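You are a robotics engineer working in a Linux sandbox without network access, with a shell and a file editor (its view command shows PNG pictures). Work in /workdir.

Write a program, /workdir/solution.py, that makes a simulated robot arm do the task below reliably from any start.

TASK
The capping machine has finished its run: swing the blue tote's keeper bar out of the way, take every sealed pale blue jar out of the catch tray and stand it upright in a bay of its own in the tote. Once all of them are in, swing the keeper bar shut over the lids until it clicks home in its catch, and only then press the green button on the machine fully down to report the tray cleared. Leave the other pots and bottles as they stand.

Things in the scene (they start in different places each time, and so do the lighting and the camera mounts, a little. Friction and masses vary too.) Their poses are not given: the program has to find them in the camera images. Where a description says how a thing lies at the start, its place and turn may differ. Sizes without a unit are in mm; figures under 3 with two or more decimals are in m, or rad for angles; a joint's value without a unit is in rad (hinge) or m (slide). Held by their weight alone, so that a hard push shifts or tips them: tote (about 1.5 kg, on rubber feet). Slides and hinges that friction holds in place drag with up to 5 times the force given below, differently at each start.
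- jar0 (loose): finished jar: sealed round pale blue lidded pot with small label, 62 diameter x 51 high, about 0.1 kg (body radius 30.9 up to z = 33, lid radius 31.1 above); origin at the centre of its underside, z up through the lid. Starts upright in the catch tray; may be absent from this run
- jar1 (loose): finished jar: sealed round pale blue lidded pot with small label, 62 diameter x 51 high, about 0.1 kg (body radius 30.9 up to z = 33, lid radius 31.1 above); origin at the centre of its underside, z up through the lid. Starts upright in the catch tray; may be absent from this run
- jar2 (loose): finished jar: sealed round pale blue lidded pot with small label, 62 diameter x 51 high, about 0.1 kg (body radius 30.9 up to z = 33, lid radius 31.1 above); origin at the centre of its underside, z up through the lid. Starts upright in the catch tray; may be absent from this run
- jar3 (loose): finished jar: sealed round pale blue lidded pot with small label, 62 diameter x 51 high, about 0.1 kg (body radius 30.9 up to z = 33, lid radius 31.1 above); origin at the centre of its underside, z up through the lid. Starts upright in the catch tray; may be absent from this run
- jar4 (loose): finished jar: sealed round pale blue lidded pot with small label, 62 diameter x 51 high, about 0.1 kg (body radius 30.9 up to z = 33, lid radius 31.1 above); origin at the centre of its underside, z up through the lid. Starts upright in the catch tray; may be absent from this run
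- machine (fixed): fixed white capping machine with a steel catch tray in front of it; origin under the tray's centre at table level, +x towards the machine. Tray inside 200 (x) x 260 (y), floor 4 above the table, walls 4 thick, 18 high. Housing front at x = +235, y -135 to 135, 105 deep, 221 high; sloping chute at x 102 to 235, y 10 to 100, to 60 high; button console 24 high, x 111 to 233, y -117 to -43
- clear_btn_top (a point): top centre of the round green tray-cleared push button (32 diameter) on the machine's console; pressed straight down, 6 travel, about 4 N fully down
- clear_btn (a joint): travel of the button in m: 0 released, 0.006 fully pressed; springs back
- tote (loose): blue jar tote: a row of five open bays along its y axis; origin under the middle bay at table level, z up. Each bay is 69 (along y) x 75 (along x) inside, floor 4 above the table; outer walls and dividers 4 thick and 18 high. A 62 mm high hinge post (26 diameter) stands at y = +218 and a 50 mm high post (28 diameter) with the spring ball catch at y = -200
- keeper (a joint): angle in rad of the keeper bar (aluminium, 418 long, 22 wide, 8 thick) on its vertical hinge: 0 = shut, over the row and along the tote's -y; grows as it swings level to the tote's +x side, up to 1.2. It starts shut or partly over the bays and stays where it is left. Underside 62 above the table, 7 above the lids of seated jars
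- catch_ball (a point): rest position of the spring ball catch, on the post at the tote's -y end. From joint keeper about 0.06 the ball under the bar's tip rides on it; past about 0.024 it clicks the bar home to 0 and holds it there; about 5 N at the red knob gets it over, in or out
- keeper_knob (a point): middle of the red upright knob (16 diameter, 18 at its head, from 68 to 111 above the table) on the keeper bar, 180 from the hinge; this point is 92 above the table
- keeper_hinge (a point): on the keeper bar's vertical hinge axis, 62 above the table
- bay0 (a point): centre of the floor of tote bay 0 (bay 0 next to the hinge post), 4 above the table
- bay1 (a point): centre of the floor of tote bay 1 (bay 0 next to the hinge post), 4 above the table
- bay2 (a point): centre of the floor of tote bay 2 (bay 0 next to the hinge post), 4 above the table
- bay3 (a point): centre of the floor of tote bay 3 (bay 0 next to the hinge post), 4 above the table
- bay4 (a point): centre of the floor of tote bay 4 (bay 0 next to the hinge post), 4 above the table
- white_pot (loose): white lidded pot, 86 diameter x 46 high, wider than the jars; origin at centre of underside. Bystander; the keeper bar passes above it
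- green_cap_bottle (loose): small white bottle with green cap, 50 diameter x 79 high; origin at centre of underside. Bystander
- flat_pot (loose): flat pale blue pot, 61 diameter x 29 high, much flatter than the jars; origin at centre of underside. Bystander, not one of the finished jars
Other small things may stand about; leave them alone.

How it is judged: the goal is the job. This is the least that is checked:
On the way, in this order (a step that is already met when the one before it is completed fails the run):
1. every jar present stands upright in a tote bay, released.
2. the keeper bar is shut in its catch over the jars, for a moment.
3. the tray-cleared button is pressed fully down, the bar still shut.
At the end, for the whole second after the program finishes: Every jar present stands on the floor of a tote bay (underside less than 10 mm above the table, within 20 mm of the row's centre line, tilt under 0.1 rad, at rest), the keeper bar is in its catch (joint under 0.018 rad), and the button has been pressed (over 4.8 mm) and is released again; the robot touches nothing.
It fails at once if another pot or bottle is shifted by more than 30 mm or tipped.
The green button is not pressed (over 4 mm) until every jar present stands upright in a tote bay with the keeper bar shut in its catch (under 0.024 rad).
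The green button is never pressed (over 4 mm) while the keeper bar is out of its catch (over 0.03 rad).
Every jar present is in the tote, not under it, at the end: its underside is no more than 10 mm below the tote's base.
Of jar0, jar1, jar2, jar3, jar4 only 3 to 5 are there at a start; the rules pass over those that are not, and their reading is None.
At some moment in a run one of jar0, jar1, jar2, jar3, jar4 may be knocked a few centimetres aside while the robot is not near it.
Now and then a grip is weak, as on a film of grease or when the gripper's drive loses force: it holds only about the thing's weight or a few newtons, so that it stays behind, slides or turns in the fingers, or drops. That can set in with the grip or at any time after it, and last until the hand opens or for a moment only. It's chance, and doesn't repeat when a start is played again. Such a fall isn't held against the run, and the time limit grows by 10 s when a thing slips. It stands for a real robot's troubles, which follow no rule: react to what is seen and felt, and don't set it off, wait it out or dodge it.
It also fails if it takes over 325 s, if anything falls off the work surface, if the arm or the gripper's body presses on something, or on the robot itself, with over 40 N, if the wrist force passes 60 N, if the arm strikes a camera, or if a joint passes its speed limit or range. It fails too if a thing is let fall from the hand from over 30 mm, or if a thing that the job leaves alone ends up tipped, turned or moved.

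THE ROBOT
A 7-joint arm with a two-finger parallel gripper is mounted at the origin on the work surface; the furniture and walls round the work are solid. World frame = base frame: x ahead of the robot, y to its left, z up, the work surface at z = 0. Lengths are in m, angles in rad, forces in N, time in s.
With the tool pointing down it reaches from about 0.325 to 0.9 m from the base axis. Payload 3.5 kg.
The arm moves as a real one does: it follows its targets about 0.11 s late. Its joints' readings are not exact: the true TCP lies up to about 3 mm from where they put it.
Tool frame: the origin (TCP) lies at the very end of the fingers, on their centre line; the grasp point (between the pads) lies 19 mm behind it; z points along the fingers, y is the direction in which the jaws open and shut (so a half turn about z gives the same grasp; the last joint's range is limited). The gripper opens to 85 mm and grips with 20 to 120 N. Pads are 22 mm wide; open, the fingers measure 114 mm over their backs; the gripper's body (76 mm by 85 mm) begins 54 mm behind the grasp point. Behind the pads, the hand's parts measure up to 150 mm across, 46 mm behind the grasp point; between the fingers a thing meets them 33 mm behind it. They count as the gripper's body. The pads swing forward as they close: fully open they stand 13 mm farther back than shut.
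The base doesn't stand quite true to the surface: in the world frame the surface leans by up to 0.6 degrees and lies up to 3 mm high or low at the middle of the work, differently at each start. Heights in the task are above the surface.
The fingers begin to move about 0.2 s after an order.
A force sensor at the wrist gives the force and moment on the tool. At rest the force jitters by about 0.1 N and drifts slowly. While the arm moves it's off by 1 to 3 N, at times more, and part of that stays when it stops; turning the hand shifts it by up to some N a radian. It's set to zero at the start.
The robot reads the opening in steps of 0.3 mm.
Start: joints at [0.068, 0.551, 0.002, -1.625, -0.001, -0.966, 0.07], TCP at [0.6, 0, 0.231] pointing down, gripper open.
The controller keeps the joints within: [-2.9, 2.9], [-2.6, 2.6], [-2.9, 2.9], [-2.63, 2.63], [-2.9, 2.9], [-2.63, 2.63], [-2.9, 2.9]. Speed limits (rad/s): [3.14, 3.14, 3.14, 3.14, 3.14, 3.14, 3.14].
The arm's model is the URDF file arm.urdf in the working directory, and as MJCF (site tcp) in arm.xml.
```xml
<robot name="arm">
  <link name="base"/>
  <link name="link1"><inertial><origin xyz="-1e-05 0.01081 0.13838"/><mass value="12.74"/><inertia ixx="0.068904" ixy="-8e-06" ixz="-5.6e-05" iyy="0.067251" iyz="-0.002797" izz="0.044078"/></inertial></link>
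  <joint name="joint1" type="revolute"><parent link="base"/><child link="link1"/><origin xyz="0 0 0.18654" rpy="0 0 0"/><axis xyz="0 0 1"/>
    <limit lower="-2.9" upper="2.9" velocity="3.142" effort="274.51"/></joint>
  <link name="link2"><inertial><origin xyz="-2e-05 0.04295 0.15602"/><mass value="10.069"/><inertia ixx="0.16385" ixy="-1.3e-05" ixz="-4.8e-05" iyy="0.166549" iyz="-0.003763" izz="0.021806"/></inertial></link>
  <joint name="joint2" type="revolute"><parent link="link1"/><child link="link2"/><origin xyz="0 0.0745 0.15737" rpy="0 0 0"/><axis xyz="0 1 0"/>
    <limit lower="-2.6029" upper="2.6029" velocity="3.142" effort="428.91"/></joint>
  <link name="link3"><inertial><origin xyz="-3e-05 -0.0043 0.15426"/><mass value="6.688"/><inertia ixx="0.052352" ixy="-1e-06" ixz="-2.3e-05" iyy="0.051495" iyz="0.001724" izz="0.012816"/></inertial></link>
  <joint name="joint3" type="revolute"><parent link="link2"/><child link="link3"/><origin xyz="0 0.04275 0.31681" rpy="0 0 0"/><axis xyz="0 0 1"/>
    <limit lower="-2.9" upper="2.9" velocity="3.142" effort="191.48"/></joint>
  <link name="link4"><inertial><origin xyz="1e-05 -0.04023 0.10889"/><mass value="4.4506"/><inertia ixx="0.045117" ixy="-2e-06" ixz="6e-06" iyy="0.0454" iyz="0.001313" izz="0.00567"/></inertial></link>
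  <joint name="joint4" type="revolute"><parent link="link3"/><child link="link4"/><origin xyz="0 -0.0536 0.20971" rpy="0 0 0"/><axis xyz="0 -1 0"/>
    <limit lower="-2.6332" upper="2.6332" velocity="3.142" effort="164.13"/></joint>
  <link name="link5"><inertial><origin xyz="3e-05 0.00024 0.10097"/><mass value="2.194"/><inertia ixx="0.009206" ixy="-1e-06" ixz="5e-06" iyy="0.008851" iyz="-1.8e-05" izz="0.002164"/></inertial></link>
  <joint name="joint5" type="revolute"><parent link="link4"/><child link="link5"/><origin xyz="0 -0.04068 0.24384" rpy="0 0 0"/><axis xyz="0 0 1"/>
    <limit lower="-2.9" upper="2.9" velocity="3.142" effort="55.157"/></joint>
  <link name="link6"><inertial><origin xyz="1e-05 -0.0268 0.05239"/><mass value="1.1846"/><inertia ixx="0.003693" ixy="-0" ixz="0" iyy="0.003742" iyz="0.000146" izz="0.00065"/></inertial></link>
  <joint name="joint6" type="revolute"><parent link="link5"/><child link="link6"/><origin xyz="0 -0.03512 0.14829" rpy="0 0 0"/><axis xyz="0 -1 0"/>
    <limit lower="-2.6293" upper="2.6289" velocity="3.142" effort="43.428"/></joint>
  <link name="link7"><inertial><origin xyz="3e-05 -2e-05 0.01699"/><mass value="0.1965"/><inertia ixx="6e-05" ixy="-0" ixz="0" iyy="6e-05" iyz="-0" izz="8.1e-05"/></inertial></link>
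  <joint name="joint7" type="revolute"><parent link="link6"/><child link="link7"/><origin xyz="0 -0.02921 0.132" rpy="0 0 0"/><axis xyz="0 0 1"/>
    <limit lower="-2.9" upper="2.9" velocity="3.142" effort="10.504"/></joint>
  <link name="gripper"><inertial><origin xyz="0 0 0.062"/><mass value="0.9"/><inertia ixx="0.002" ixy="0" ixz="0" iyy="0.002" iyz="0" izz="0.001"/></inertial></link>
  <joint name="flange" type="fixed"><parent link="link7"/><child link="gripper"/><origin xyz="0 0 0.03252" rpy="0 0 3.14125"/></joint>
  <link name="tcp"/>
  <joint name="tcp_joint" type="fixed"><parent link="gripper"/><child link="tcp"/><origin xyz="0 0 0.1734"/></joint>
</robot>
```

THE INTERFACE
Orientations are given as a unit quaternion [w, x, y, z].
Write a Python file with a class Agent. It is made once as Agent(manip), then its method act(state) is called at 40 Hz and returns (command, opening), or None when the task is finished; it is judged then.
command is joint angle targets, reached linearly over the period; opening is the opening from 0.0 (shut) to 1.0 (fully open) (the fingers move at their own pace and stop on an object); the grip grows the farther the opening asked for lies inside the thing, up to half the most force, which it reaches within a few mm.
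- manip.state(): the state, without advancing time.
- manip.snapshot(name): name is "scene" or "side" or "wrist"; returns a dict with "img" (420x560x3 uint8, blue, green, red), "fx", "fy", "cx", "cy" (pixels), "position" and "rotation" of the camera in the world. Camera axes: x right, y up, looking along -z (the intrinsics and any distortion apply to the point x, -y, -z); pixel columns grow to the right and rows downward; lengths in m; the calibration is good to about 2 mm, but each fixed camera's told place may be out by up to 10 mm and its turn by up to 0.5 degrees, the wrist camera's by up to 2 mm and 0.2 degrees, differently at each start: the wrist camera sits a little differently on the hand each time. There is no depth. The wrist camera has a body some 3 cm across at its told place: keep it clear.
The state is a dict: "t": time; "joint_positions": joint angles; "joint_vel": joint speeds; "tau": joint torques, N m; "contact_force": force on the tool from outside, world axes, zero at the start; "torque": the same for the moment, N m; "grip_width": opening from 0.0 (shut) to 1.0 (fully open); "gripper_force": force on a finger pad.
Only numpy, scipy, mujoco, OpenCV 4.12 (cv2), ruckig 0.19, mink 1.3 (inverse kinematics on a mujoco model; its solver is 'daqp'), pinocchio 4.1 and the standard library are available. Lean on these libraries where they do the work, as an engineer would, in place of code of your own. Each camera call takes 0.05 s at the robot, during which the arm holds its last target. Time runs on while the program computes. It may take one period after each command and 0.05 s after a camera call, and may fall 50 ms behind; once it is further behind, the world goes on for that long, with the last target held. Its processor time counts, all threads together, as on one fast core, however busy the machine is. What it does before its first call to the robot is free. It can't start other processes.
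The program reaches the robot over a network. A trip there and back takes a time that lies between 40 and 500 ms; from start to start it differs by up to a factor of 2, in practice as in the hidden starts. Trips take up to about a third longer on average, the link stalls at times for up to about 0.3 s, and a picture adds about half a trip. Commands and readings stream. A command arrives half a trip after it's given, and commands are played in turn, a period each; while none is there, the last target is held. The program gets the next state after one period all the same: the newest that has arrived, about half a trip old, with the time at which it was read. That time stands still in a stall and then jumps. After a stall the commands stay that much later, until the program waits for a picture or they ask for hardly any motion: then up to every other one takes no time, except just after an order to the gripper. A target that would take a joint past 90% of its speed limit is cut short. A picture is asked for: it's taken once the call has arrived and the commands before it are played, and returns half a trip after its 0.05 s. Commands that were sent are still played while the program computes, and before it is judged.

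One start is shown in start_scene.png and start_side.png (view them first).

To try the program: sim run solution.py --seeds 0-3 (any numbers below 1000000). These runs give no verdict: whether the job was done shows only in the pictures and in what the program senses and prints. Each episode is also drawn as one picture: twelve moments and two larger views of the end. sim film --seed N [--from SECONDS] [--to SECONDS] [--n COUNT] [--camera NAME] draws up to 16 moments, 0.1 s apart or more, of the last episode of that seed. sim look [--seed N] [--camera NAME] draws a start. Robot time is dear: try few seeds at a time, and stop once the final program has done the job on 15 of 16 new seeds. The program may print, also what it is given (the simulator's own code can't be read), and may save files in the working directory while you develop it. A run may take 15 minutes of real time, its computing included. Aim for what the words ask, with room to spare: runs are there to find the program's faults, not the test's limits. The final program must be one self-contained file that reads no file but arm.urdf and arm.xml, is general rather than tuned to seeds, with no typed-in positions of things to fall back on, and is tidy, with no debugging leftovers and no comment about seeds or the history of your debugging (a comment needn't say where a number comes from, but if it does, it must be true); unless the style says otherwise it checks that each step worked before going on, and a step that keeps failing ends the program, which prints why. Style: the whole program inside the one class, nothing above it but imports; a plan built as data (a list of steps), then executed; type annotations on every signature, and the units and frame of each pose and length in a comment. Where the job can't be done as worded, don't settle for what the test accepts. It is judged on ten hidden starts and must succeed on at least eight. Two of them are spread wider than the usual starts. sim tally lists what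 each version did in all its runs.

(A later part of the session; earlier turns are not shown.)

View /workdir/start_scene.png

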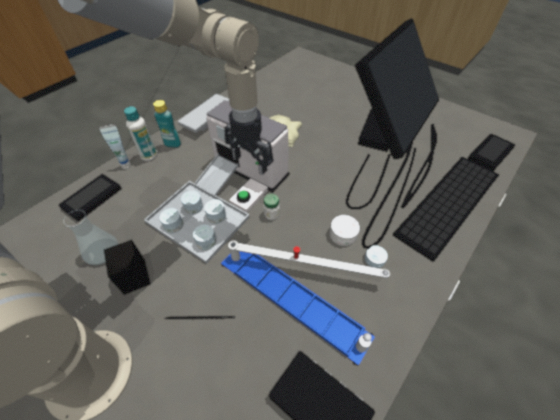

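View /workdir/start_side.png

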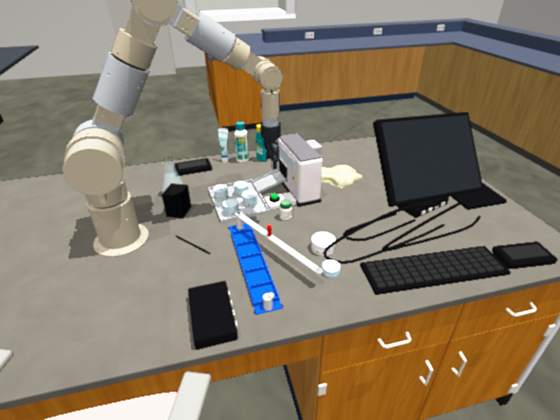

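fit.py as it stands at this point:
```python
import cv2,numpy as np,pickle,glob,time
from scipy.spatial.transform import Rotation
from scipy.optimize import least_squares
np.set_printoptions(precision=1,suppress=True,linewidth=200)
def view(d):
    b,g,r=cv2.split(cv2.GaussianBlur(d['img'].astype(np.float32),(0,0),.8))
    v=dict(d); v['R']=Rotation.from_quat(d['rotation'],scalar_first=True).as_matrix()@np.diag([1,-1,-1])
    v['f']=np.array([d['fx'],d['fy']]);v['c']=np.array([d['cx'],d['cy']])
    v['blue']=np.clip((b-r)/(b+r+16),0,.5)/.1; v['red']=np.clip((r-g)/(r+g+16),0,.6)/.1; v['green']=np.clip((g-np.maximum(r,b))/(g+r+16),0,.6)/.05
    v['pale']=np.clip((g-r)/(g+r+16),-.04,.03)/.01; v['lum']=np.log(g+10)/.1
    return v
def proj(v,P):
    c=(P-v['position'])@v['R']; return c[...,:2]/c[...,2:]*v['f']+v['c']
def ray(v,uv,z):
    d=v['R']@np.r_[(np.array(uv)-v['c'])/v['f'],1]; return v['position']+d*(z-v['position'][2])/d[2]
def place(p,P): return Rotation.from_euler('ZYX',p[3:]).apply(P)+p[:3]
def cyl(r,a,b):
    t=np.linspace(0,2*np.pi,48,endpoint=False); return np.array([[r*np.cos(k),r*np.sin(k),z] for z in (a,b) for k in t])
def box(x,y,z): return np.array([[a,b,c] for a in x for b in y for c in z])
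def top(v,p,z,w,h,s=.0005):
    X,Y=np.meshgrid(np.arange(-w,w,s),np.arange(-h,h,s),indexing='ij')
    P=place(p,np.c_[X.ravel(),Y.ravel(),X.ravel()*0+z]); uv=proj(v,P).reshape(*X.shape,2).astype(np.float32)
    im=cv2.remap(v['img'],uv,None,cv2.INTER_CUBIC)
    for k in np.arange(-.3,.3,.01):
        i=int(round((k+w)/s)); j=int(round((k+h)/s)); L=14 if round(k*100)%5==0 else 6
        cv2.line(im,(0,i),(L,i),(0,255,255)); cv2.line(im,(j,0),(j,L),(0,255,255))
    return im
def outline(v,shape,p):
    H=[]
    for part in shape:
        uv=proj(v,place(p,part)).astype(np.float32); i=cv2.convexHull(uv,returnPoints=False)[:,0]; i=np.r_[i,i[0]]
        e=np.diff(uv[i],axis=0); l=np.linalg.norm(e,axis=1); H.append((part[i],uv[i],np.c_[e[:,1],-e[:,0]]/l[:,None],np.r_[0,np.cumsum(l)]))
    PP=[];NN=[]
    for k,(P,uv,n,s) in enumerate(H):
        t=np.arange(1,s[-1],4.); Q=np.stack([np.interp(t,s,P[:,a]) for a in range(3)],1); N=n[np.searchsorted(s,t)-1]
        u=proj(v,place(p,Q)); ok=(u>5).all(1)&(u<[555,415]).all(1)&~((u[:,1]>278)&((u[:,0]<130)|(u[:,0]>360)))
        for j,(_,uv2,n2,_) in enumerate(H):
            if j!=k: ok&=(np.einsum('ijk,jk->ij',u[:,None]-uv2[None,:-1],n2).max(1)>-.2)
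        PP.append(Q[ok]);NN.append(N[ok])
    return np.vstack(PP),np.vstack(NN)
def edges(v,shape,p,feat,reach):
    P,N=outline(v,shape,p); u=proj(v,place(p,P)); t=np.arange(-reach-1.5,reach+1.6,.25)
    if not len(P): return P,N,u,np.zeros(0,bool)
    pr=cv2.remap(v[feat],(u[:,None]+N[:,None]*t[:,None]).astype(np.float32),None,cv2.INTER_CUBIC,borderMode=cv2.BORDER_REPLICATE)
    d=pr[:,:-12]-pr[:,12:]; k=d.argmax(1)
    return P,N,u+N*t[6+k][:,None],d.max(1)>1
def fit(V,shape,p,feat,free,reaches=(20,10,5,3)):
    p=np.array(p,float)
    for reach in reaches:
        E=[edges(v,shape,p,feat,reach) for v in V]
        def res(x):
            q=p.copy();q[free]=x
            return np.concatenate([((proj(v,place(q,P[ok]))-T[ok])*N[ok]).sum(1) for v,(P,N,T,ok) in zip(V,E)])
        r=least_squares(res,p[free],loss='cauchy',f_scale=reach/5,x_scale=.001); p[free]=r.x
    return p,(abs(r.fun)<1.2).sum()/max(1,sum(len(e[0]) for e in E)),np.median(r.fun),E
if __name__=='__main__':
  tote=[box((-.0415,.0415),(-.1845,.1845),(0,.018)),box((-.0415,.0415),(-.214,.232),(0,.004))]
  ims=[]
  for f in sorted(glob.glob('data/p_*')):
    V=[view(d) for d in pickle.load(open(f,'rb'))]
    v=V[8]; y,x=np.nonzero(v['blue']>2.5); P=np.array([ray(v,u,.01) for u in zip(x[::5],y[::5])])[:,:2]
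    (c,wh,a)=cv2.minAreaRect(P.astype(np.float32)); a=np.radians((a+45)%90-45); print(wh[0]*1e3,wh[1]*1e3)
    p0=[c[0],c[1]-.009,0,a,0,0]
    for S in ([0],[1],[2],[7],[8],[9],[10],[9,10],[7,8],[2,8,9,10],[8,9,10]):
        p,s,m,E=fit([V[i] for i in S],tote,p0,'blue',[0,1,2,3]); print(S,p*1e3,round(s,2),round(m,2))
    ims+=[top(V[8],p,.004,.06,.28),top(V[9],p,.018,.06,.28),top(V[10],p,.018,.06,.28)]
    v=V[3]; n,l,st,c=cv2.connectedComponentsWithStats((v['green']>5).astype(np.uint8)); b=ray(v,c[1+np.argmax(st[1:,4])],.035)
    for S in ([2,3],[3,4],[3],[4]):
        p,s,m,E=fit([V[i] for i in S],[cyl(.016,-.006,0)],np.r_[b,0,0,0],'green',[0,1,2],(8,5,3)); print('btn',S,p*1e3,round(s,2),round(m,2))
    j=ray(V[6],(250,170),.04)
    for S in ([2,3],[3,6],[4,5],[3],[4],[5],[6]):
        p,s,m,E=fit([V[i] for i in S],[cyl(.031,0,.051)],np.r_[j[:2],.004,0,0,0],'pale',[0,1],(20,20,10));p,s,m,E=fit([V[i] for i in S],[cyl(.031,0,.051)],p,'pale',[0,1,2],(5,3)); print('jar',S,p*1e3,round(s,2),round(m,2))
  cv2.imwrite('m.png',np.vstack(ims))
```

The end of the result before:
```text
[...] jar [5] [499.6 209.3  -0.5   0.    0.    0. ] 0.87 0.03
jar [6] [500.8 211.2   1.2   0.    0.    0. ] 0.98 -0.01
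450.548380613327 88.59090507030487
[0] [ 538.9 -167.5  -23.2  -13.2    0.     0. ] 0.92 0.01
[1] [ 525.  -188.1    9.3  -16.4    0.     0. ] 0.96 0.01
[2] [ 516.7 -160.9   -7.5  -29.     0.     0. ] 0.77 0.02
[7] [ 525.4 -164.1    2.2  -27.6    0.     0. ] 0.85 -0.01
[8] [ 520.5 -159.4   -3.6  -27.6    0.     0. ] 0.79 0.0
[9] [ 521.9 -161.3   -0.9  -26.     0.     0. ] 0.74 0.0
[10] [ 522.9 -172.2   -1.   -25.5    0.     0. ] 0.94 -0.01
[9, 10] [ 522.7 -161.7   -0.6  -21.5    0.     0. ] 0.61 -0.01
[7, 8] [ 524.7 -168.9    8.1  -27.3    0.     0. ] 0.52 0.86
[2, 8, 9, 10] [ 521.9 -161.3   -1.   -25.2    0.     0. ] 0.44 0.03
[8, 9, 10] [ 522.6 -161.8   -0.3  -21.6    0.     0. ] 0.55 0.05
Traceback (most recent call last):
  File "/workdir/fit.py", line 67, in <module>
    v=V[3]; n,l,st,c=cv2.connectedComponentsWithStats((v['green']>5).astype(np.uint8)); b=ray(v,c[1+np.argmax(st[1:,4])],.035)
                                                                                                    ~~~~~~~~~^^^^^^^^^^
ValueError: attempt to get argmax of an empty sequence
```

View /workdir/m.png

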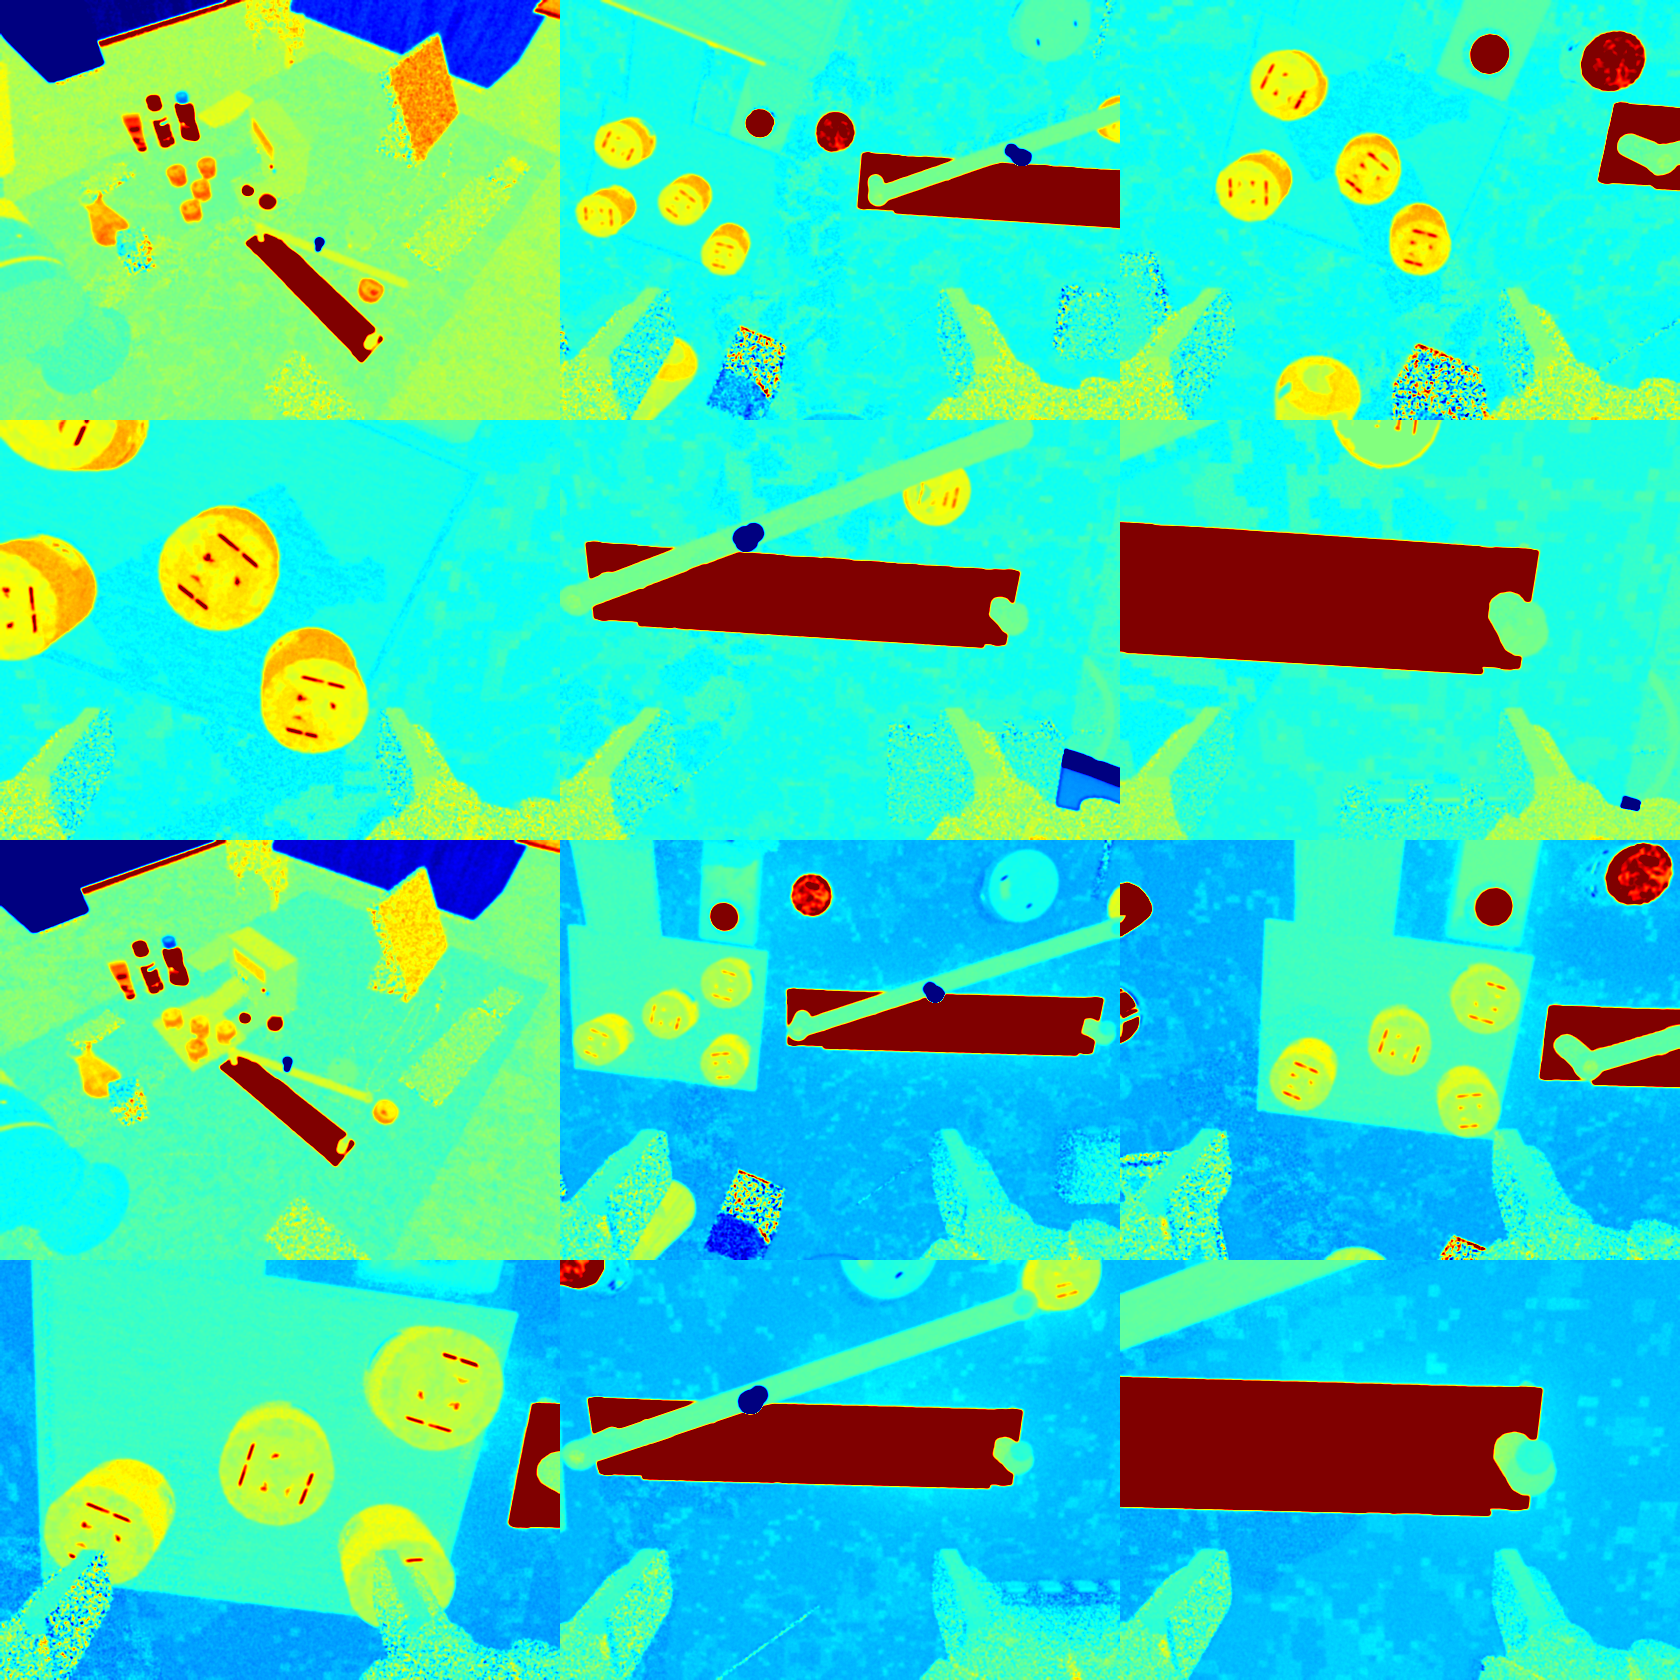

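```bash
cd /workdir; sed -i "s/v\['green'\]>5/v['green']>3.3/; s/(-.214,.232)/(-.22,.238)/; s/(5,3)); print('jar'/(5,3)); print('jar'/" fit.py; sed -i "s/j=ray(V\[6\],(250,170),.04)/j=ray(V[6],(220,150) if '504' in f else (277,203),.03)/" fit.py; python3 fit.py
```

View /workdir/m.png

```text
447.2472667694092 87.3507633805275
[0] [ 520.1 -288.3  -28.1  -52.3    0.     0. ] 0.94 -0.01
[1] [ 514.8 -273.6   -6.9  -56.4    0.     0. ] 0.96 -0.16
[2] [ 501.1 -274.5  -10.3  -68.9    0.     0. ] 0.85 -0.01
[7] [ 508.9 -273.2   -3.9  -67.7    0.     0. ] 0.86 -0.0
[8] [ 506.6 -272.1   -5.6  -67.4    0.     0. ] 0.85 0.01
[9] [ 507.6 -273.3   -4.4  -66.2    0.     0. ] 0.82 0.01
[10] [ 509.1 -272.1   -4.6  -65.7    0.     0. ] 0.94 0.0
[9, 10] [ 508.2 -272.6   -5.4  -60.8    0.     0. ] 0.61 -0.21
[7, 8] [ 508.3 -274.7   -0.7  -67.1    0.     0. ] 0.77 0.61
[2, 8, 9, 10] [ 507.5 -272.5   -5.1  -64.5    0.     0. ] 0.47 -0.08
[8, 9, 10] [ 507.8 -272.5   -5.5  -61.5    0.     0. ] 0.57 -0.13
btn [2, 3] [609.7  98.7  45.3   0.    0.    0. ] 0.98 0.05
btn [3, 4] [610.  98.  45.   0.   0.   0.] 0.98 -0.24
btn [3] [609.5  98.3  42.8   0.    0.    0. ] 1.0 0.01
btn [4] [608.6  97.1  49.4   0.    0.    0. ] 1.0 0.01
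jar [2, 3] [500.9 211.3   4.9   0.    0.    0. ] 0.9 0.21
jar [3, 6] [500.7 211.2   1.3   0.    0.    0. ] 0.96 -0.0
jar [4, 5] [500.2 210.3   2.6   0.    0.    0. ] 0.68 0.28
jar [3] [500.2 211.4   2.    0.    0.    0. ] 0.96 0.0
jar [4] [502.3 212.6  -3.4   0.    0.    0. ] 0.85 0.02
jar [5] [499.5 209.3  -0.5   0.    0.    0. ] 0.87 0.03
jar [6] [500.8 211.2   1.2   0.    0.    0. ] 0.97 -0.02
450.548380613327 88.59090507030487
[0] [ 541.4 -161.9  -29.1  -13.3    0.     0. ] 0.92 0.0
[1] [ 528.2 -170.3   -3.8  -18.4    0.     0. ] 0.94 0.0
[2] [ 517.9 -168.1   -2.2  -29.3    0.     0. ] 0.84 0.21
[7] [ 525.2 -170.2    2.2  -27.5    0.     0. ] 0.86 -0.01
[8] [ 520.7 -166.7   -2.   -27.5    0.     0. ] 0.83 0.23
[9] [ 521.7 -167.4   -0.9  -26.     0.     0. ] 0.75 -0.01
[10] [ 523.1 -166.2   -1.   -25.5    0.     0. ] 0.93 -0.01
[9, 10] [ 522.4 -166.6   -1.5  -21.2    0.     0. ] 0.64 -0.12
[7, 8] [ 524.6 -172.2    8.   -27.2    0.     0. ] 0.5 0.92
[2, 8, 9, 10] [ 521.6 -166.9   -1.4  -24.9    0.     0. ] 0.46 -0.04
[8, 9, 10] [ 522.2 -166.8   -1.4  -21.4    0.     0. ] 0.57 -0.08
btn [2, 3] [669.6 141.2  45.2   0.    0.    0. ] 1.0 0.28
btn [3, 4] [670.7 139.8  49.    0.    0.    0. ] 0.69 -0.1
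btn [3] [669.  139.1  34.8   0.    0.    0. ] 1.0 -0.0
btn [4] [669.9 139.4  51.4   0.    0.    0. ] 1.0 0.02
jar [2, 3] [539.5 227.5   5.8   0.    0.    0. ] 0.73 0.26
jar [3, 6] [538.3 227.7   0.8   0.    0.    0. ] 0.76 0.0
jar [4, 5] [538.6 225.8   8.6   0.    0.    0. ] 0.5 0.52
jar [3] [536.6 227.4  -0.8   0.    0.    0. ] 0.81 0.05
jar [4] [542.3 229.   -2.4   0.    0.    0. ] 0.92 -0.02
jar [5] [537.9 222.4   1.4   0.    0.    0. ] 0.97 0.0
jar [6] [538.5 227.8   0.9   0.    0.    0. ] 0.83 -0.07
```

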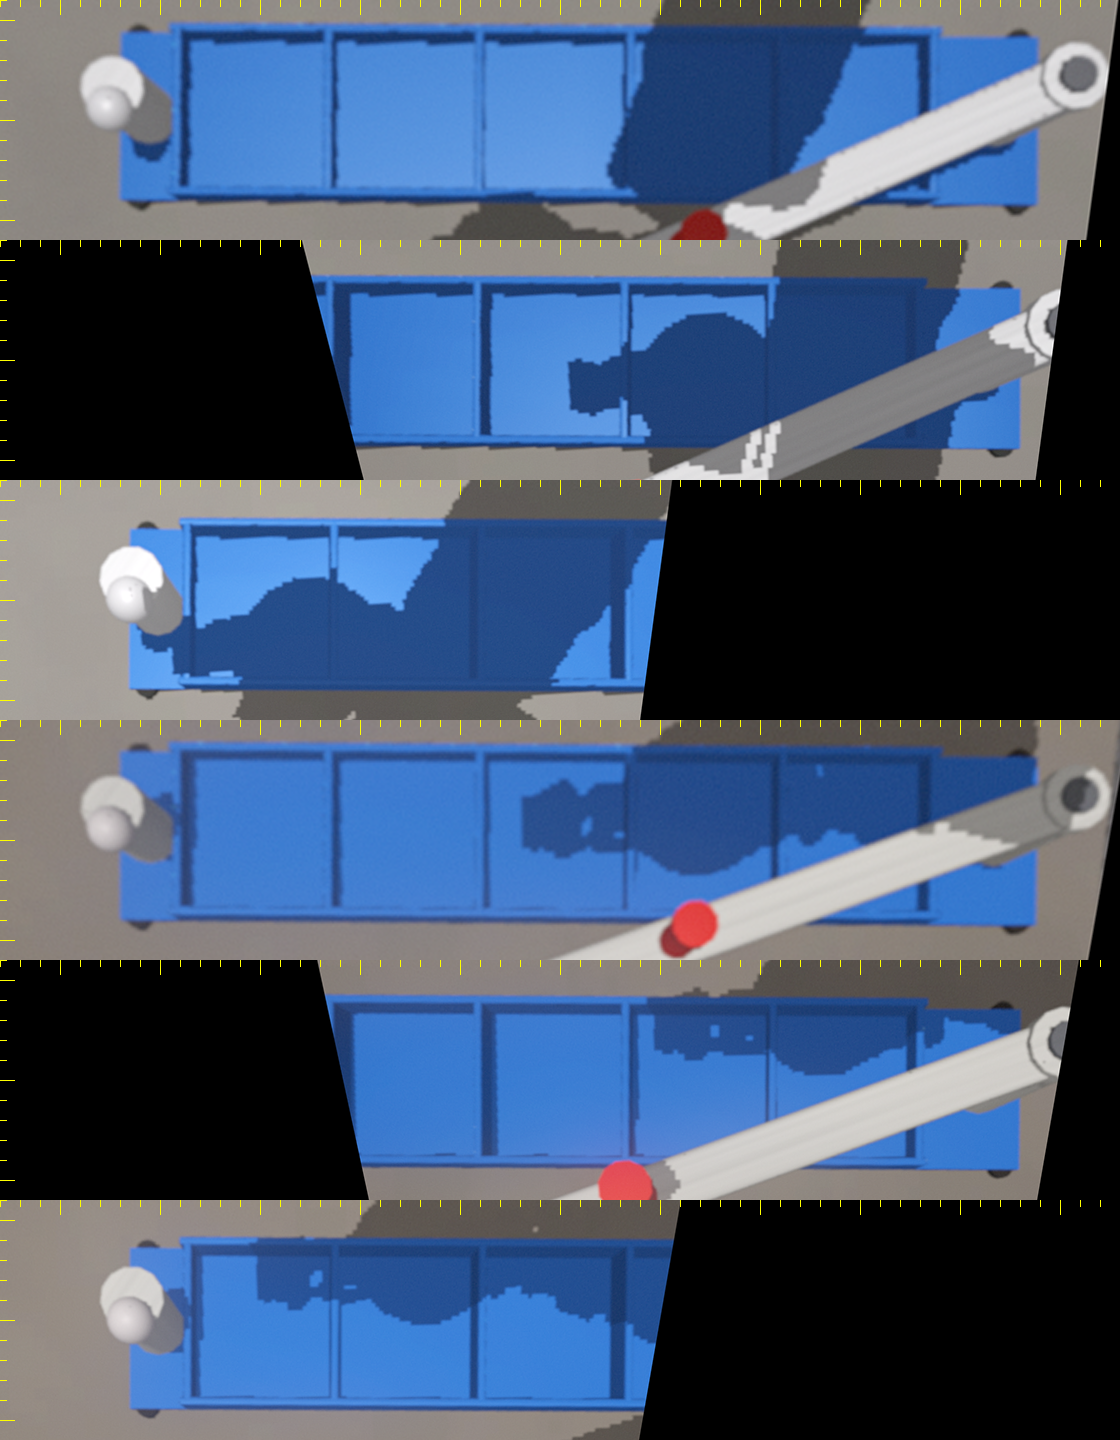

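```bash
cd /workdir; cat > ba.py <<'E'
from fit import *
tote=[box((-.0415,.0415),(-.1845,.1845),(0.001,.018)),box((-.0415,.0415),(-.216,.234),(0.001,.004))]
def corr(v,c):
    w=dict(v); Rt=Rotation.from_euler('z',v['cmd'][3]).as_matrix()@np.diag([1.,-1,-1]); t=v['cmd'][:3]
    W=Rotation.from_rotvec([c[6],c[7],0]).as_matrix()
    w['position']=t+W@(v['position']-t+Rt@c[:3]); w['R']=W@Rotation.from_rotvec(Rt@c[3:6]).as_matrix()@v['R']; w['f']=v['f']*(1+c[8]); return w
ims=[]
for f in sorted(glob.glob('data/p_*')):
  V=[view(d) for d in pickle.load(open(f,'rb'))]
  for v in V:
    b,g,r=cv2.split(cv2.GaussianBlur(v['img'].astype(np.float32),(0,0),.6)); v['blue']=(b-r)/(b+r+16)/.1;v['red']=(r-g)/(g+r+16)/.1
  v=V[8]; y,x=np.nonzero(v['blue']>2.); P=np.array([ray(v,u,.01) for u in zip(x[::5],y[::5])])[:,:2]
  (c,wh,a)=cv2.minAreaRect(P.astype(np.float32)); a=np.radians((a+45)%90-45); p0=[c[0],c[1]-.009,0,a,0,0]
  for fs,bs in ((1e-6,1e-3),(1e-6,1),(.01,1)):
    p,*_=fit([V[8]],tote,p0,'blue',[0,1,3]); S=[2,7,8,9,10]
    x=np.r_[p,np.zeros(10)]; sig=np.r_[1,1,1,1,.01,.01,[.0015]*3,[.004]*5,fs,bs]; x0=x.copy()
    for reach in (12,8,5,3,3):
        E=[edges(corr(V[i],x[6:]),tote,x[:6],'blue',reach) for i in S]
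        res=lambda x:np.concatenate([((proj(corr(V[i],x[6:]),place(x[:6],P[ok]))-T[ok])*N[ok]).sum(1)+x[15] for i,(P,N,T,ok) in zip(S,E)]+[np.tile((x-x0)/sig*.2,25)])
        r=least_squares(res,x,loss='cauchy',f_scale=reach/5,x_scale=.001);x=r.x
    print(x*1e3,'rms',np.median(abs(r.fun[:-400])).round(3))
    W=[corr(v,x[6:]) for v in V]
    v=W[3]; n,l,st,c=cv2.connectedComponentsWithStats((v['green']>3.3).astype(np.uint8)); b=ray(v,c[1+np.argmax(st[1:,4])],.042)
    j=ray(V[6],(220,150) if '504' in f else (277,203),.03)
    pb,s,m,E=fit([W[i] for i in (2,3,4)],[cyl(.016,-.008,0)],np.r_[b,0,0,0],'green',[0,1,2],(8,5,3)); print('btn',pb*1e3,s,m)
    pj,s,m,E=fit([W[i] for i in (3,4,5,6)],[cyl(.031,0,.051)],np.r_[j[:2],.004,0,0,0],'pale',[0,1,2]); print('jar',pj*1e3,s,m)
    print([fit([W[i]],[cyl(.031,0,.051)],pj,'pale',[0,1])[0][:2]*1e3 for i in (2,3,4,5,6)])
    print('raw',[fit([V[i]],[cyl(.031,0,.051)],pj,'pale',[0,1])[0][:2]*1e3 for i in (2,3,4,5,6)])
  ims.append(top(W[4],np.r_[pb[:2],pj[2]-.004,-.36 if '504' in f else -.11,0,0]+np.r_[-.09,.06,0,0,0,0]*0,.02,.28,.24,.0007))
  print('box',[ray(W[1],u,0) for u in ((170,210),(190,205))],[ray(W[2],u,z) for z in (0,.06,.1) for u in ((178,327),(228,343))],[ray(W[0],u,z) for z in (0,.06,.1) for u in ((138,228),(152,247))])
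cv2.imwrite('m.png',np.hstack(ims))
E
python3 ba.py
```

View /workdir/m.png

```text
[ 510.2 -276.    -4.5  -58.1   -6.1   -0.6    0.4   -1.7   -0.    -0.2    4.4   -9.6   -6.1   -3.    -0.    -0. ] rms 0.221
btn [613.6  97.1  41.2   0.    0.    0. ] 0.8888888888888888 -0.1409207774414975
jar [502.4 211.5   1.4   0.    0.    0. ] 0.5494505494505495 -0.11037877975134736
[array([503. , 209.2]), array([503.1, 210.1]), array([502.1, 207. ]), array([499.8, 210.7]), array([502.4, 211.7])]
raw [array([499.9, 213.4]), array([500. , 211.5]), array([501.4, 210.8]), array([499.5, 210. ]), array([500.9, 211.2])]
[ 509.4 -271.2   -2.9  -58.8   -4.8    3.4   -0.7   -0.2   -0.    -0.4    2.    -8.6   -0.4   -5.4    0.  -263.6] rms 0.227
btn [611.9  98.7  45.4   0.    0.    0. ] 0.9876543209876543 0.011463703606966361
jar [501.3 210.5   2.3   0.    0.    0. ] 0.8681318681318682 0.23220537706301836
[array([501.7, 210.5]), array([501.8, 210.2]), array([501.2, 210.5]), array([501.8, 210.3]), array([501.1, 210.6])]
raw [array([500.2, 213. ]), array([500.3, 211.4]), array([501.2, 210.4]), array([499.5, 210.3]), array([501. , 211.1])]
[ 508.4 -276.7   -7.7  -57.7   -6.9    0.6   -0.2   -0.8   -0.    -1.8    3.5  -10.2   -4.3   -4.6   25.5 -807.3] rms 0.198
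btn [609.5  98.9  41.5   0.    0.    0. ] 0.7469879518072289 0.25422960897496827
jar [500.3 210.1  -2.9   0.    0.    0. ] 0.6413043478260869 0.45299850903454225
[array([501.3, 203.3]), array([500.7, 208.2]), array([499.8, 209.3]), array([501.9, 209.2]), array([500.2, 210.2])]
raw [array([498.4, 214.9]), array([498.9, 211.6]), array([502.1, 212.4]), array([499.6, 208.4]), array([499.4, 212.3])]
box [array([ 0.2,  0.1, -0. ]), array([0.3, 0.1, 0. ])] [array([0.3, 0.1, 0. ]), array([0.2, 0.1, 0. ]), array([0.3, 0.1, 0.1]), array([0.3, 0.1, 0.1]), array([0.3, 0.1, 0.1]), array([0.3, 0.1, 0.1])] [array([0.3, 0.2, 0. ]), array([0.3, 0.1, 0. ]), array([0.3, 0.2, 0.1]), array([0.3, 0.1, 0.1]), array([0.3, 0.1, 0.1]), array([0.3, 0.1, 0.1])]
[ 586.4 -172.4    6.8  -58.1    1.3   -5.2    0.1    1.4    0.    -3.5    2.3   -3.7    1.9   -3.2   -0.     0. ] rms 0.679
btn [671.6 140.1  42.3   0.    0.    0. ] 0.7682926829268293 -0.019907270739628467
jar [540.6 225.3   3.2   0.    0.    0. ] 0.6826568265682657 0.3581227768497942
[array([541.7, 225. ]), array([540.4, 224.6]), array([539.8, 226.4]), array([542. , 224.8]), array([540.6, 225.3])]
raw [array([539.3, 228.6]), array([538.2, 227.4]), array([542.3, 226.9]), array([538. , 223.1]), array([539.6, 227.7])]
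[ 587.6 -172.5    6.   -60.9    2.2   -3.3    0.2    1.4    0.    -3.2    2.4   -4.4    2.    -2.8   -0.   345.8] rms 0.709
btn [671.6 140.1  42.5   0.    0.    0. ] 0.7804878048780488 0.046151128041906714
jar [540.8 225.3   3.5   0.    0.    0. ] 0.6974169741697417 0.33793309335505783
[array([541.5, 225. ]), array([540.5, 224.6]), array([539.8, 226.1]), array([541.9, 225.1]), array([540.8, 225.4])]
raw [array([539.4, 228.4]), array([538.3, 227.5]), array([542.3, 226.8]), array([537.9, 223.3]), array([539.7, 227.7])]
[ 588.9 -172.2    6.   -66.7    1.7   -5.5   -0.1    1.2    0.    -3.     1.8   -3.6    1.8   -3.5   -1.4  741.9] rms 0.753
btn [671.4 140.   44.8   0.    0.    0. ] 0.8414634146341463 0.036693793057610405
jar [541.  225.5   4.7   0.    0.    0. ] 0.7316176470588235 0.454997483273738
[array([541.8, 225.1]), array([540.6, 224.9]), array([540.3, 226.1]), array([541.8, 224.9]), array([541. , 225.6])]
raw [array([539.7, 228. ]), array([538.7, 227.5]), array([542.2, 226.3]), array([538.1, 223.8]), array([540.3, 227.7])]
box [array([ 0.2,  0.1, -0. ]), array([0.3, 0.1, 0. ])] [array([0.3, 0.2, 0. ]), array([0.2, 0.1, 0. ]), array([0.3, 0.1, 0.1]), array([0.3, 0.1, 0.1]), array([0.3, 0.1, 0.1]), array([0.3, 0.1, 0.1])] [array([0.3, 0.3, 0. ]), array([0.3, 0.2, 0. ]), array([0.3, 0.2, 0.1]), array([0.3, 0.1, 0.1]), array([0.3, 0.2, 0.1]), array([0.3, 0.1, 0.1])]
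```

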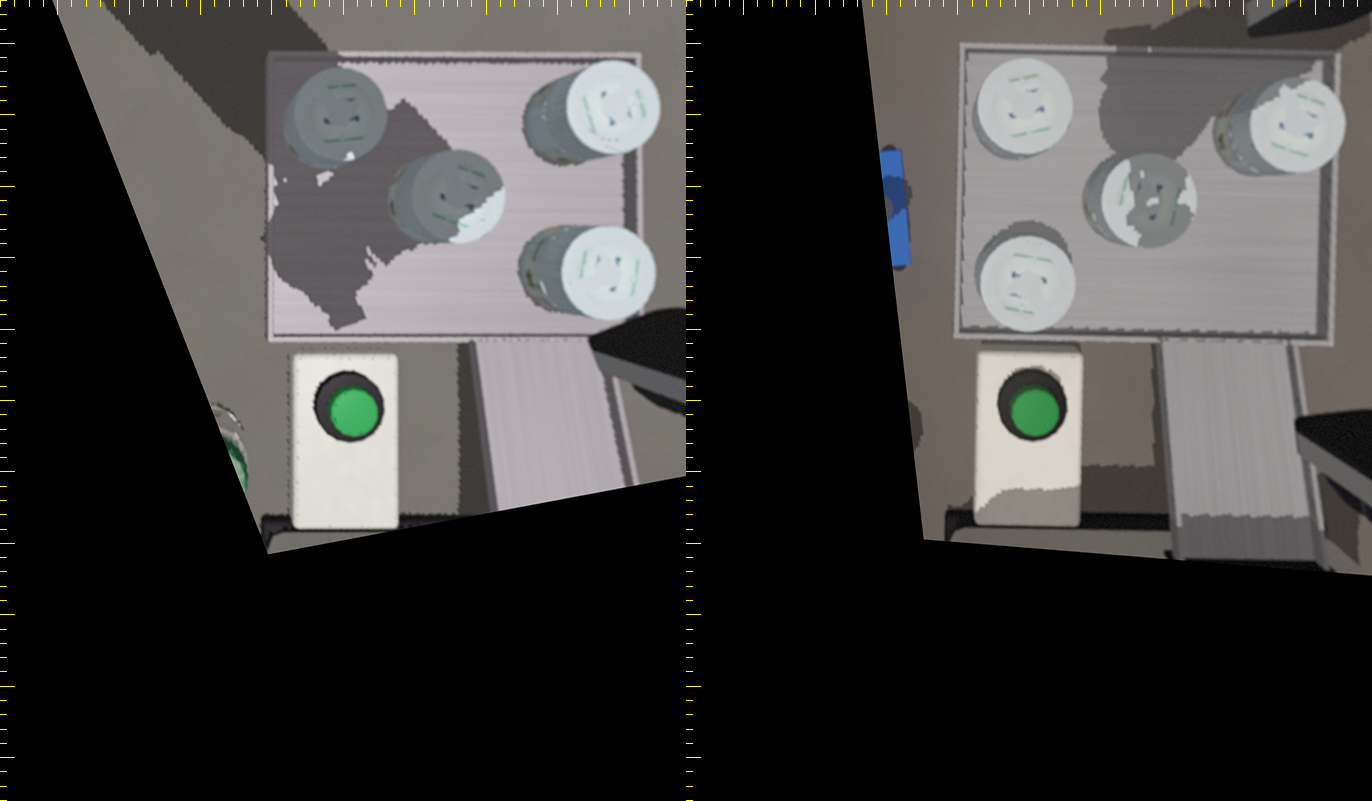

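```bash
cd /workdir; python3 - <<'E'
s=open('fit.py').read()
s=s.replace("for k,(P,uv,n,s) in enumerate(H):","for k,(P,uv,n,s) in enumerate(H[:2]):")
open('fit.py','w').write(s)
s=open('ba.py').read()
s=s.replace("(0.001,.004))]","(0.001,.004)),cyl(.02,0,.08)+[0,.218,0],cyl(.018,0,.06)+[0,-.2,0]]")
s=s.replace("np.nonzero(v['blue']>2.)","np.nonzero(cv2.morphologyEx(((v['blue']>2.)&(v['img'][...,0]>60)).astype(np.uint8),cv2.MORPH_OPEN,np.ones((3,3))))")
s=s.replace("    W=[corr","""    for i,(P,N,T,ok) in zip(S,E):
        rr=-((proj(corr(V[i],x[6:]),place(x[:6],P))-T)*N).sum(1)
        print('   view',i,[(round(float(np.median(rr[m&ok])),2),int((m&ok).sum())) if (m&ok).any() else None for m in (P[:,0]>.0414,P[:,0]<-.0414,P[:,1]>.2339,P[:,1]<-.2159)])
    W=[corr""").replace("  print('box'","  ('box'").replace("    print('raw'","    ('raw'")
open('ba.py','w').write(s)
E
python3 ba.py
```

```text
[ 510.5 -275.6   -4.6  -58.7    0.6    1.5    0.6   -1.6   -0.     0.9    4.9   -8.7   -3.5   -2.7   -0.    -0. ] rms 0.241
   view 2 [(-0.27, 100), (-0.25, 60), (2.9, 9), None]
   view 7 [(0.02, 80), (0.0, 94), (0.05, 7), None]
   view 8 [(-0.26, 169), (-0.25, 102), (3.14, 3), (0.67, 9)]
   view 9 [(-0.01, 193), (0.02, 128), (3.05, 1), None]
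   view 10 [(0.01, 197), (0.01, 100), None, (0.01, 11)]
btn [613.8  98.5  41.4   0.    0.    0. ] 0.6790123456790124 -0.03498899054232462
jar [502.7 212.    1.1   0.    0.    0. ] 0.5808823529411765 -0.17427851523445786
[array([503.2, 211.5]), array([503.4, 211.3]), array([502.5, 207.4]), array([499.3, 211.8]), array([502.6, 212.2])]
[ 510.3 -275.5   -3.1  -58.5    0.6    1.9    0.    -1.3   -0.     1.3    4.8   -8.8   -3.1   -2.7    0.  -286.6] rms 0.219
   view 2 [(-0.26, 100), (-0.25, 62), (2.96, 8), None]
   view 7 [(-0.01, 81), (-0.01, 95), (-0.23, 6), None]
   view 8 [(-0.26, 169), (-0.51, 102), (2.92, 8), (0.24, 9)]
   view 9 [(-0.26, 193), (-0.28, 128), (0.94, 2), None]
   view 10 [(-0.26, 198), (-0.29, 100), None, (-0.27, 12)]
btn [613.3  98.6  42.    0.    0.    0. ] 0.7283950617283951 -0.00697778181287198
jar [502.1 211.8   1.1   0.    0.    0. ] 0.5897435897435898 -0.030313653945465105
[array([502.5, 211.6]), array([502.7, 211.3]), array([502.3, 208.2]), array([499.5, 211.2]), array([502., 212.])]
[ 508.2 -276.9   -7.8  -57.7   -2.3    0.3   -0.3   -0.6   -0.    -1.6    3.9  -10.2   -4.5   -4.3   25.5 -807.7] rms 0.224
   view 2 [(-0.77, 98), (-0.78, 61), (1.84, 9), None]
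   view 7 [(-0.8, 81), (-0.79, 95), (-0.79, 7), None]
   view 8 [(-1.04, 169), (-0.8, 103), (-0.15, 9), (-0.8, 8)]
   view 9 [(-0.79, 195), (-0.78, 129), (2.82, 3), None]
   view 10 [(-0.81, 197), (-0.83, 100), None, (-0.69, 12)]
btn [609.4  98.8  41.6   0.    0.    0. ] 0.7469879518072289 0.23391056204691058
jar [500.2 210.   -3.    0.    0.    0. ] 0.6413043478260869 0.4423536942975297
[array([501.2, 203.3]), array([500.6, 208.2]), array([499.8, 209.2]), array([501.8, 209.1]), array([500.1, 210.2])]
[ 526.4 -168.4    3.2  -18.8  -96.1   -0.5    1.1   -0.     0.     0.2    3.9   -7.4    0.1   -2.4    0.    -0. ] rms 0.243
   view 2 [(-0.25, 120), (-0.01, 70), (1.79, 4), (0.18, 6)]
   view 7 [(0.01, 89), (-0.02, 94), (-0.05, 7), None]
   view 8 [(-0.0, 168), (-0.0, 100), (0.29, 7), (0.09, 8)]
   view 9 [(-0.0, 186), (-0.01, 127), (0.99, 11), None]
   view 10 [(-0.0, 196), (0.01, 93), None, (0.4, 12)]
btn [673.6 139.6  42.9   0.    0.    0. ] 0.7439024390243902 0.13200313839251954
jar [540.8 227.    0.8   0.    0.    0. ] 0.587360594795539 0.11779865138752554
[array([541.4, 228.4]), array([540.9, 226.5]), array([541.9, 225.3]), array([539.4, 224.8]), array([540.8, 227.3])]
[ 525.5 -169.6    0.   -19.4    2.5    0.3    0.8   -0.1    0.     1.9    6.7   -6.5    0.6   -0.6    0.  -185.7] rms 0.184
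   view 2 [(-0.26, 119), (-0.24, 72), (3.04, 5), (-0.0, 7)]
   view 7 [(-0.0, 80), (0.02, 95), (-0.04, 6), None]
   view 8 [(-0.25, 165), (-0.25, 102), (3.09, 2), (-0.15, 8)]
   view 9 [(-0.25, 179), (-0.22, 127), (1.84, 2), None]
   view 10 [(-0.24, 196), (-0.24, 98), None, (-0.27, 12)]
btn [673.8 140.9  40.7   0.    0.    0. ] 0.5487804878048781 0.3095358532839928
jar [541.2 227.7   0.7   0.    0.    0. ] 0.5447761194029851 0.004443279663843332
[array([542.2, 230. ]), array([541.5, 227.6]), array([542.3, 224.4]), array([538.2, 226. ]), array([541.1, 227.9])]
[ 523.6 -171.2   -3.6  -18.7   -6.6   -1.9    0.3    0.4   -0.    -2.     5.2   -8.2   -2.    -2.9   22.3 -665.3] rms 0.173
   view 2 [(-0.75, 121), (-0.5, 73), (1.17, 5), (-1.06, 8)]
   view 7 [(-0.49, 79), (-0.47, 96), (-0.54, 8), None]
   view 8 [(-0.74, 169), (-0.98, 103), (0.22, 9), (-0.55, 9)]
   view 9 [(-0.5, 179), (-0.63, 128), (3.1, 13), None]
   view 10 [(-0.73, 197), (-0.73, 98), None, (-0.5, 13)]
btn [670.4 140.5  40.9   0.    0.    0. ] 0.7108433734939759 0.2360264626382648
jar [540.8 225.6  -0.4   0.    0.    0. ] 0.5527272727272727 0.9182887250237198
[array([541.3, 219.6]), array([541.3, 224.2]), array([540.6, 224.6]), array([541.4, 224.6]), array([540.7, 225.9])]
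```

```bash
cd /workdir; cat > ba2.py <<'E'
import fit as F
from fit import *
def proj(v,P):
    c=(P-v['position'])@v['R']; n=c[...,:2]/c[...,2:]; n=n*(1+v.get('k',0)*np.minimum((n*n).sum(-1,keepdims=True),1)); return n*v['f']+v['c']
F.proj=proj
tote=[box((-.0415,.0415),(-.1845,.1845),(0.001,.018)),box((-.0415,.0415),(-.216,.234),(0.001,.004)),cyl(.02,0,.08)+[0,.218,0],cyl(.018,0,.06)+[0,-.2,0]]
def corr(v,c,g):
    w=dict(v); Rt=Rotation.from_euler('z',v['cmd'][3]).as_matrix()@np.diag([1.,-1,-1]); t=v['cmd'][:3]
    W=Rotation.from_rotvec([c[6],c[7],0]).as_matrix()
    w['position']=t+W@(v['position']-t+Rt@c[:3]); w['R']=W@Rotation.from_rotvec(Rt@c[3:6]).as_matrix()@v['R']; w['f']=v['f']*(1+g[0]); w['k']=g[1]; return w
def morph(kind,P,g):
    P=P.copy()
    if kind=='blue':
        P[:,0]+=np.sign(P[:,0])*g[2]; P[P[:,1]>.2335,1]+=g[3]; P[P[:,1]<-.2155,1]-=g[4]; P[P[:,2]>.017,2]+=g[5]
    if kind=='pale':
        P[:,:2]*=1+np.where(P[:,2:]>.025,g[6],g[7])/.031
    if kind=='green': P[:,:2]*=1+g[8]/.016
    return P
for f in sorted(glob.glob('data/p_*')):
  V=[view(d) for d in pickle.load(open(f,'rb'))]; print(V[2]['f'],V[2]['c'])
  for v in V:
    b,g,r=cv2.split(cv2.GaussianBlur(v['img'].astype(np.float32),(0,0),.6)); v['blue']=(b-r)/(b+r+16)/.1;v['green']=(g-r)/15
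  v=V[8]; y,x=np.nonzero(cv2.morphologyEx(((v['blue']>2.)&(v['img'][...,0]>60)).astype(np.uint8),cv2.MORPH_OPEN,np.ones((3,3)))); P=np.array([ray(v,u,.01) for u in zip(x[::5],y[::5])])[:,:2]
  (c,wh,a)=cv2.minAreaRect(P.astype(np.float32)); a=np.radians((a+45)%90-45); p0=[c[0],c[1]-.009,0,a,0,0]
  O=[('blue',tote,[2,3,7,8,9,10],fit([V[8]],tote,p0,'blue',[0,1,3])[0])]
  v=V[3]; n,l,st,c=cv2.connectedComponentsWithStats((v['green']>4).astype(np.uint8)); b=ray(v,c[1+np.argmax(st[1:,4])],.042)
  O.append(('green',[cyl(.016,-.008,0)],[2,3,4],np.r_[b,0,0,0]))
  for u in ([(168,85),(133,185),(248,170),(300,240)] if '504' in f else [(365,158),(280,200),(183,232),(350,262)]):
      O.append(('pale',[cyl(.031,0,.051)],[2,3,4,5,6],fit([V[3]],[cyl(.031,0,.051)],np.r_[ray(v,u,.03)[:2],.004,0,0,0],'pale',[0,1])[0]))
  for sf,sk in ((1e-6,1e-6),(.1,1e-6),(1e-6,.2),(.1,.2)):
    x=np.r_[np.zeros(17),np.concatenate([o[3] for o in O])]; x0=x.copy()
    sig=np.r_[sf,sk,[.004]*7,[.0015]*3,[.004]*5,np.tile([1,1,1,1,.01,.01],len(O))]
    for reach in (8,6,4):
        E=[(k,i,edges(corr(V[i],x[9:17],x),o[1],x[17+6*k:23+6*k],o[0],reach)) for k,o in enumerate(O) for i in o[2]]
        def res(x):
            W={i:corr(V[i],x[9:17],x) for i in range(2,11)}
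            r=np.concatenate([((proj(W[i],place(x[17+6*k:23+6*k],morph(O[k][0],P[ok],x)))-T[ok])*N[ok]).sum(1) for k,i,(P,N,T,ok) in E if ok.any()])
            return np.r_[r/(1+r*r)**.25,(x-x0)/sig]
        r=least_squares(res,x,x_scale=.001,max_nfev=15);x=r.x
    print('f,k',x[:2]*1e3,'dims',x[2:9]*1e3,'mount',x[9:17]*1e3,'tote',x[17:23]*1e3,'z',x[25::6]*1e3,'cost',round(r.cost),len(r.fun))
E
python3 ba2.py
```

```text
[450.7 450.7] [283.  200.4]
f,k [ 0. -0.] dims [-0.1  5.4 -2.3 -1.6 -0.4 -0.3 -0.4] mount [-1.1 -0.9  0.  -1.7  2.7 -8.8  2.1 -3.5] tote [ 508.7 -277.4   -1.2  -58.5  -12.5    2.7] z [45.4  6.2  4.6  3.6  3.2] cost 310 2625
f,k [ 2.6 -0. ] dims [-0.1  5.  -2.  -1.6 -0.4 -0.3 -0.4] mount [-0.7 -0.7 -0.  -1.2  2.3 -8.7  2.1 -4. ] tote [ 508.9 -277.    -1.8  -58.4  -11.1    2.2] z [44.8  5.4  3.7  2.8  2.5] cost 309 2626
f,k [ 0.  -3.9] dims [-0.2  3.2 -1.  -1.7 -0.4 -0.3 -0.4] mount [-1.1 -0.5  0.  -0.9  2.2 -8.9  1.2 -3.9] tote [ 508.9 -276.2   -0.5  -58.5  -13.2    2.8] z [45.8  6.5  4.9  3.9  3.5] cost 308 2620
f,k [ 3.6 -6.2] dims [-0.2  4.  -0.9 -1.6 -0.5 -0.3 -0.4] mount [-0.8 -0.9 -0.  -1.6  2.3 -8.7  2.6 -4.1] tote [ 508.9 -275.8   -1.7  -58.5  -10.1    2.9] z [44.9  5.7  4.2  3.1  2.6] cost 304 2627
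[450.7 450.7] [283.  200.4]
f,k [0. 0.] dims [ 0.1  3.5  0.5 -1.9 -0.2 -0.5 -1. ] mount [-1.4  0.6  0.  -1.5  6.4 -7.2  3.  -0.1] tote [ 523.  -170.     0.9  -18.7   -1.4   -2.4] z [47.4  5.   4.5  6.1  6.5] cost 420 2735
f,k [4.2 0. ] dims [ 0.1  3.5  0.6 -1.7 -0.2 -0.5 -0.9] mount [-0.8  0.6  0.  -1.6  5.9 -7.2  3.2 -0.9] tote [ 523.2 -169.8   -0.6  -18.7   -0.2   -2.5] z [45.7  3.7  3.2  4.4  4.9] cost 413 2734
f,k [0.  6.9] dims [ 0.1  2.9  1.1 -1.8 -0.2 -0.5 -0.9] mount [-1.3  0.8  0.  -1.1  6.6 -7.4  2.6  0.1] tote [ 522.9 -169.6    0.3  -18.7   -1.9   -2.4] z [46.6  4.6  4.   5.4  6. ] cost 387 2638
f,k [3.4 1.2] dims [ 0.1  4.6 -0.2 -1.9 -0.3 -0.6 -0.9] mount [-0.5  0.4  0.  -2.   4.9 -7.1  4.1 -1.7] tote [ 523.5 -170.2    0.5  -18.9   -6.1   -1.6] z [46.2  4.2  3.8  5.1  5.4] cost 403 2721
```

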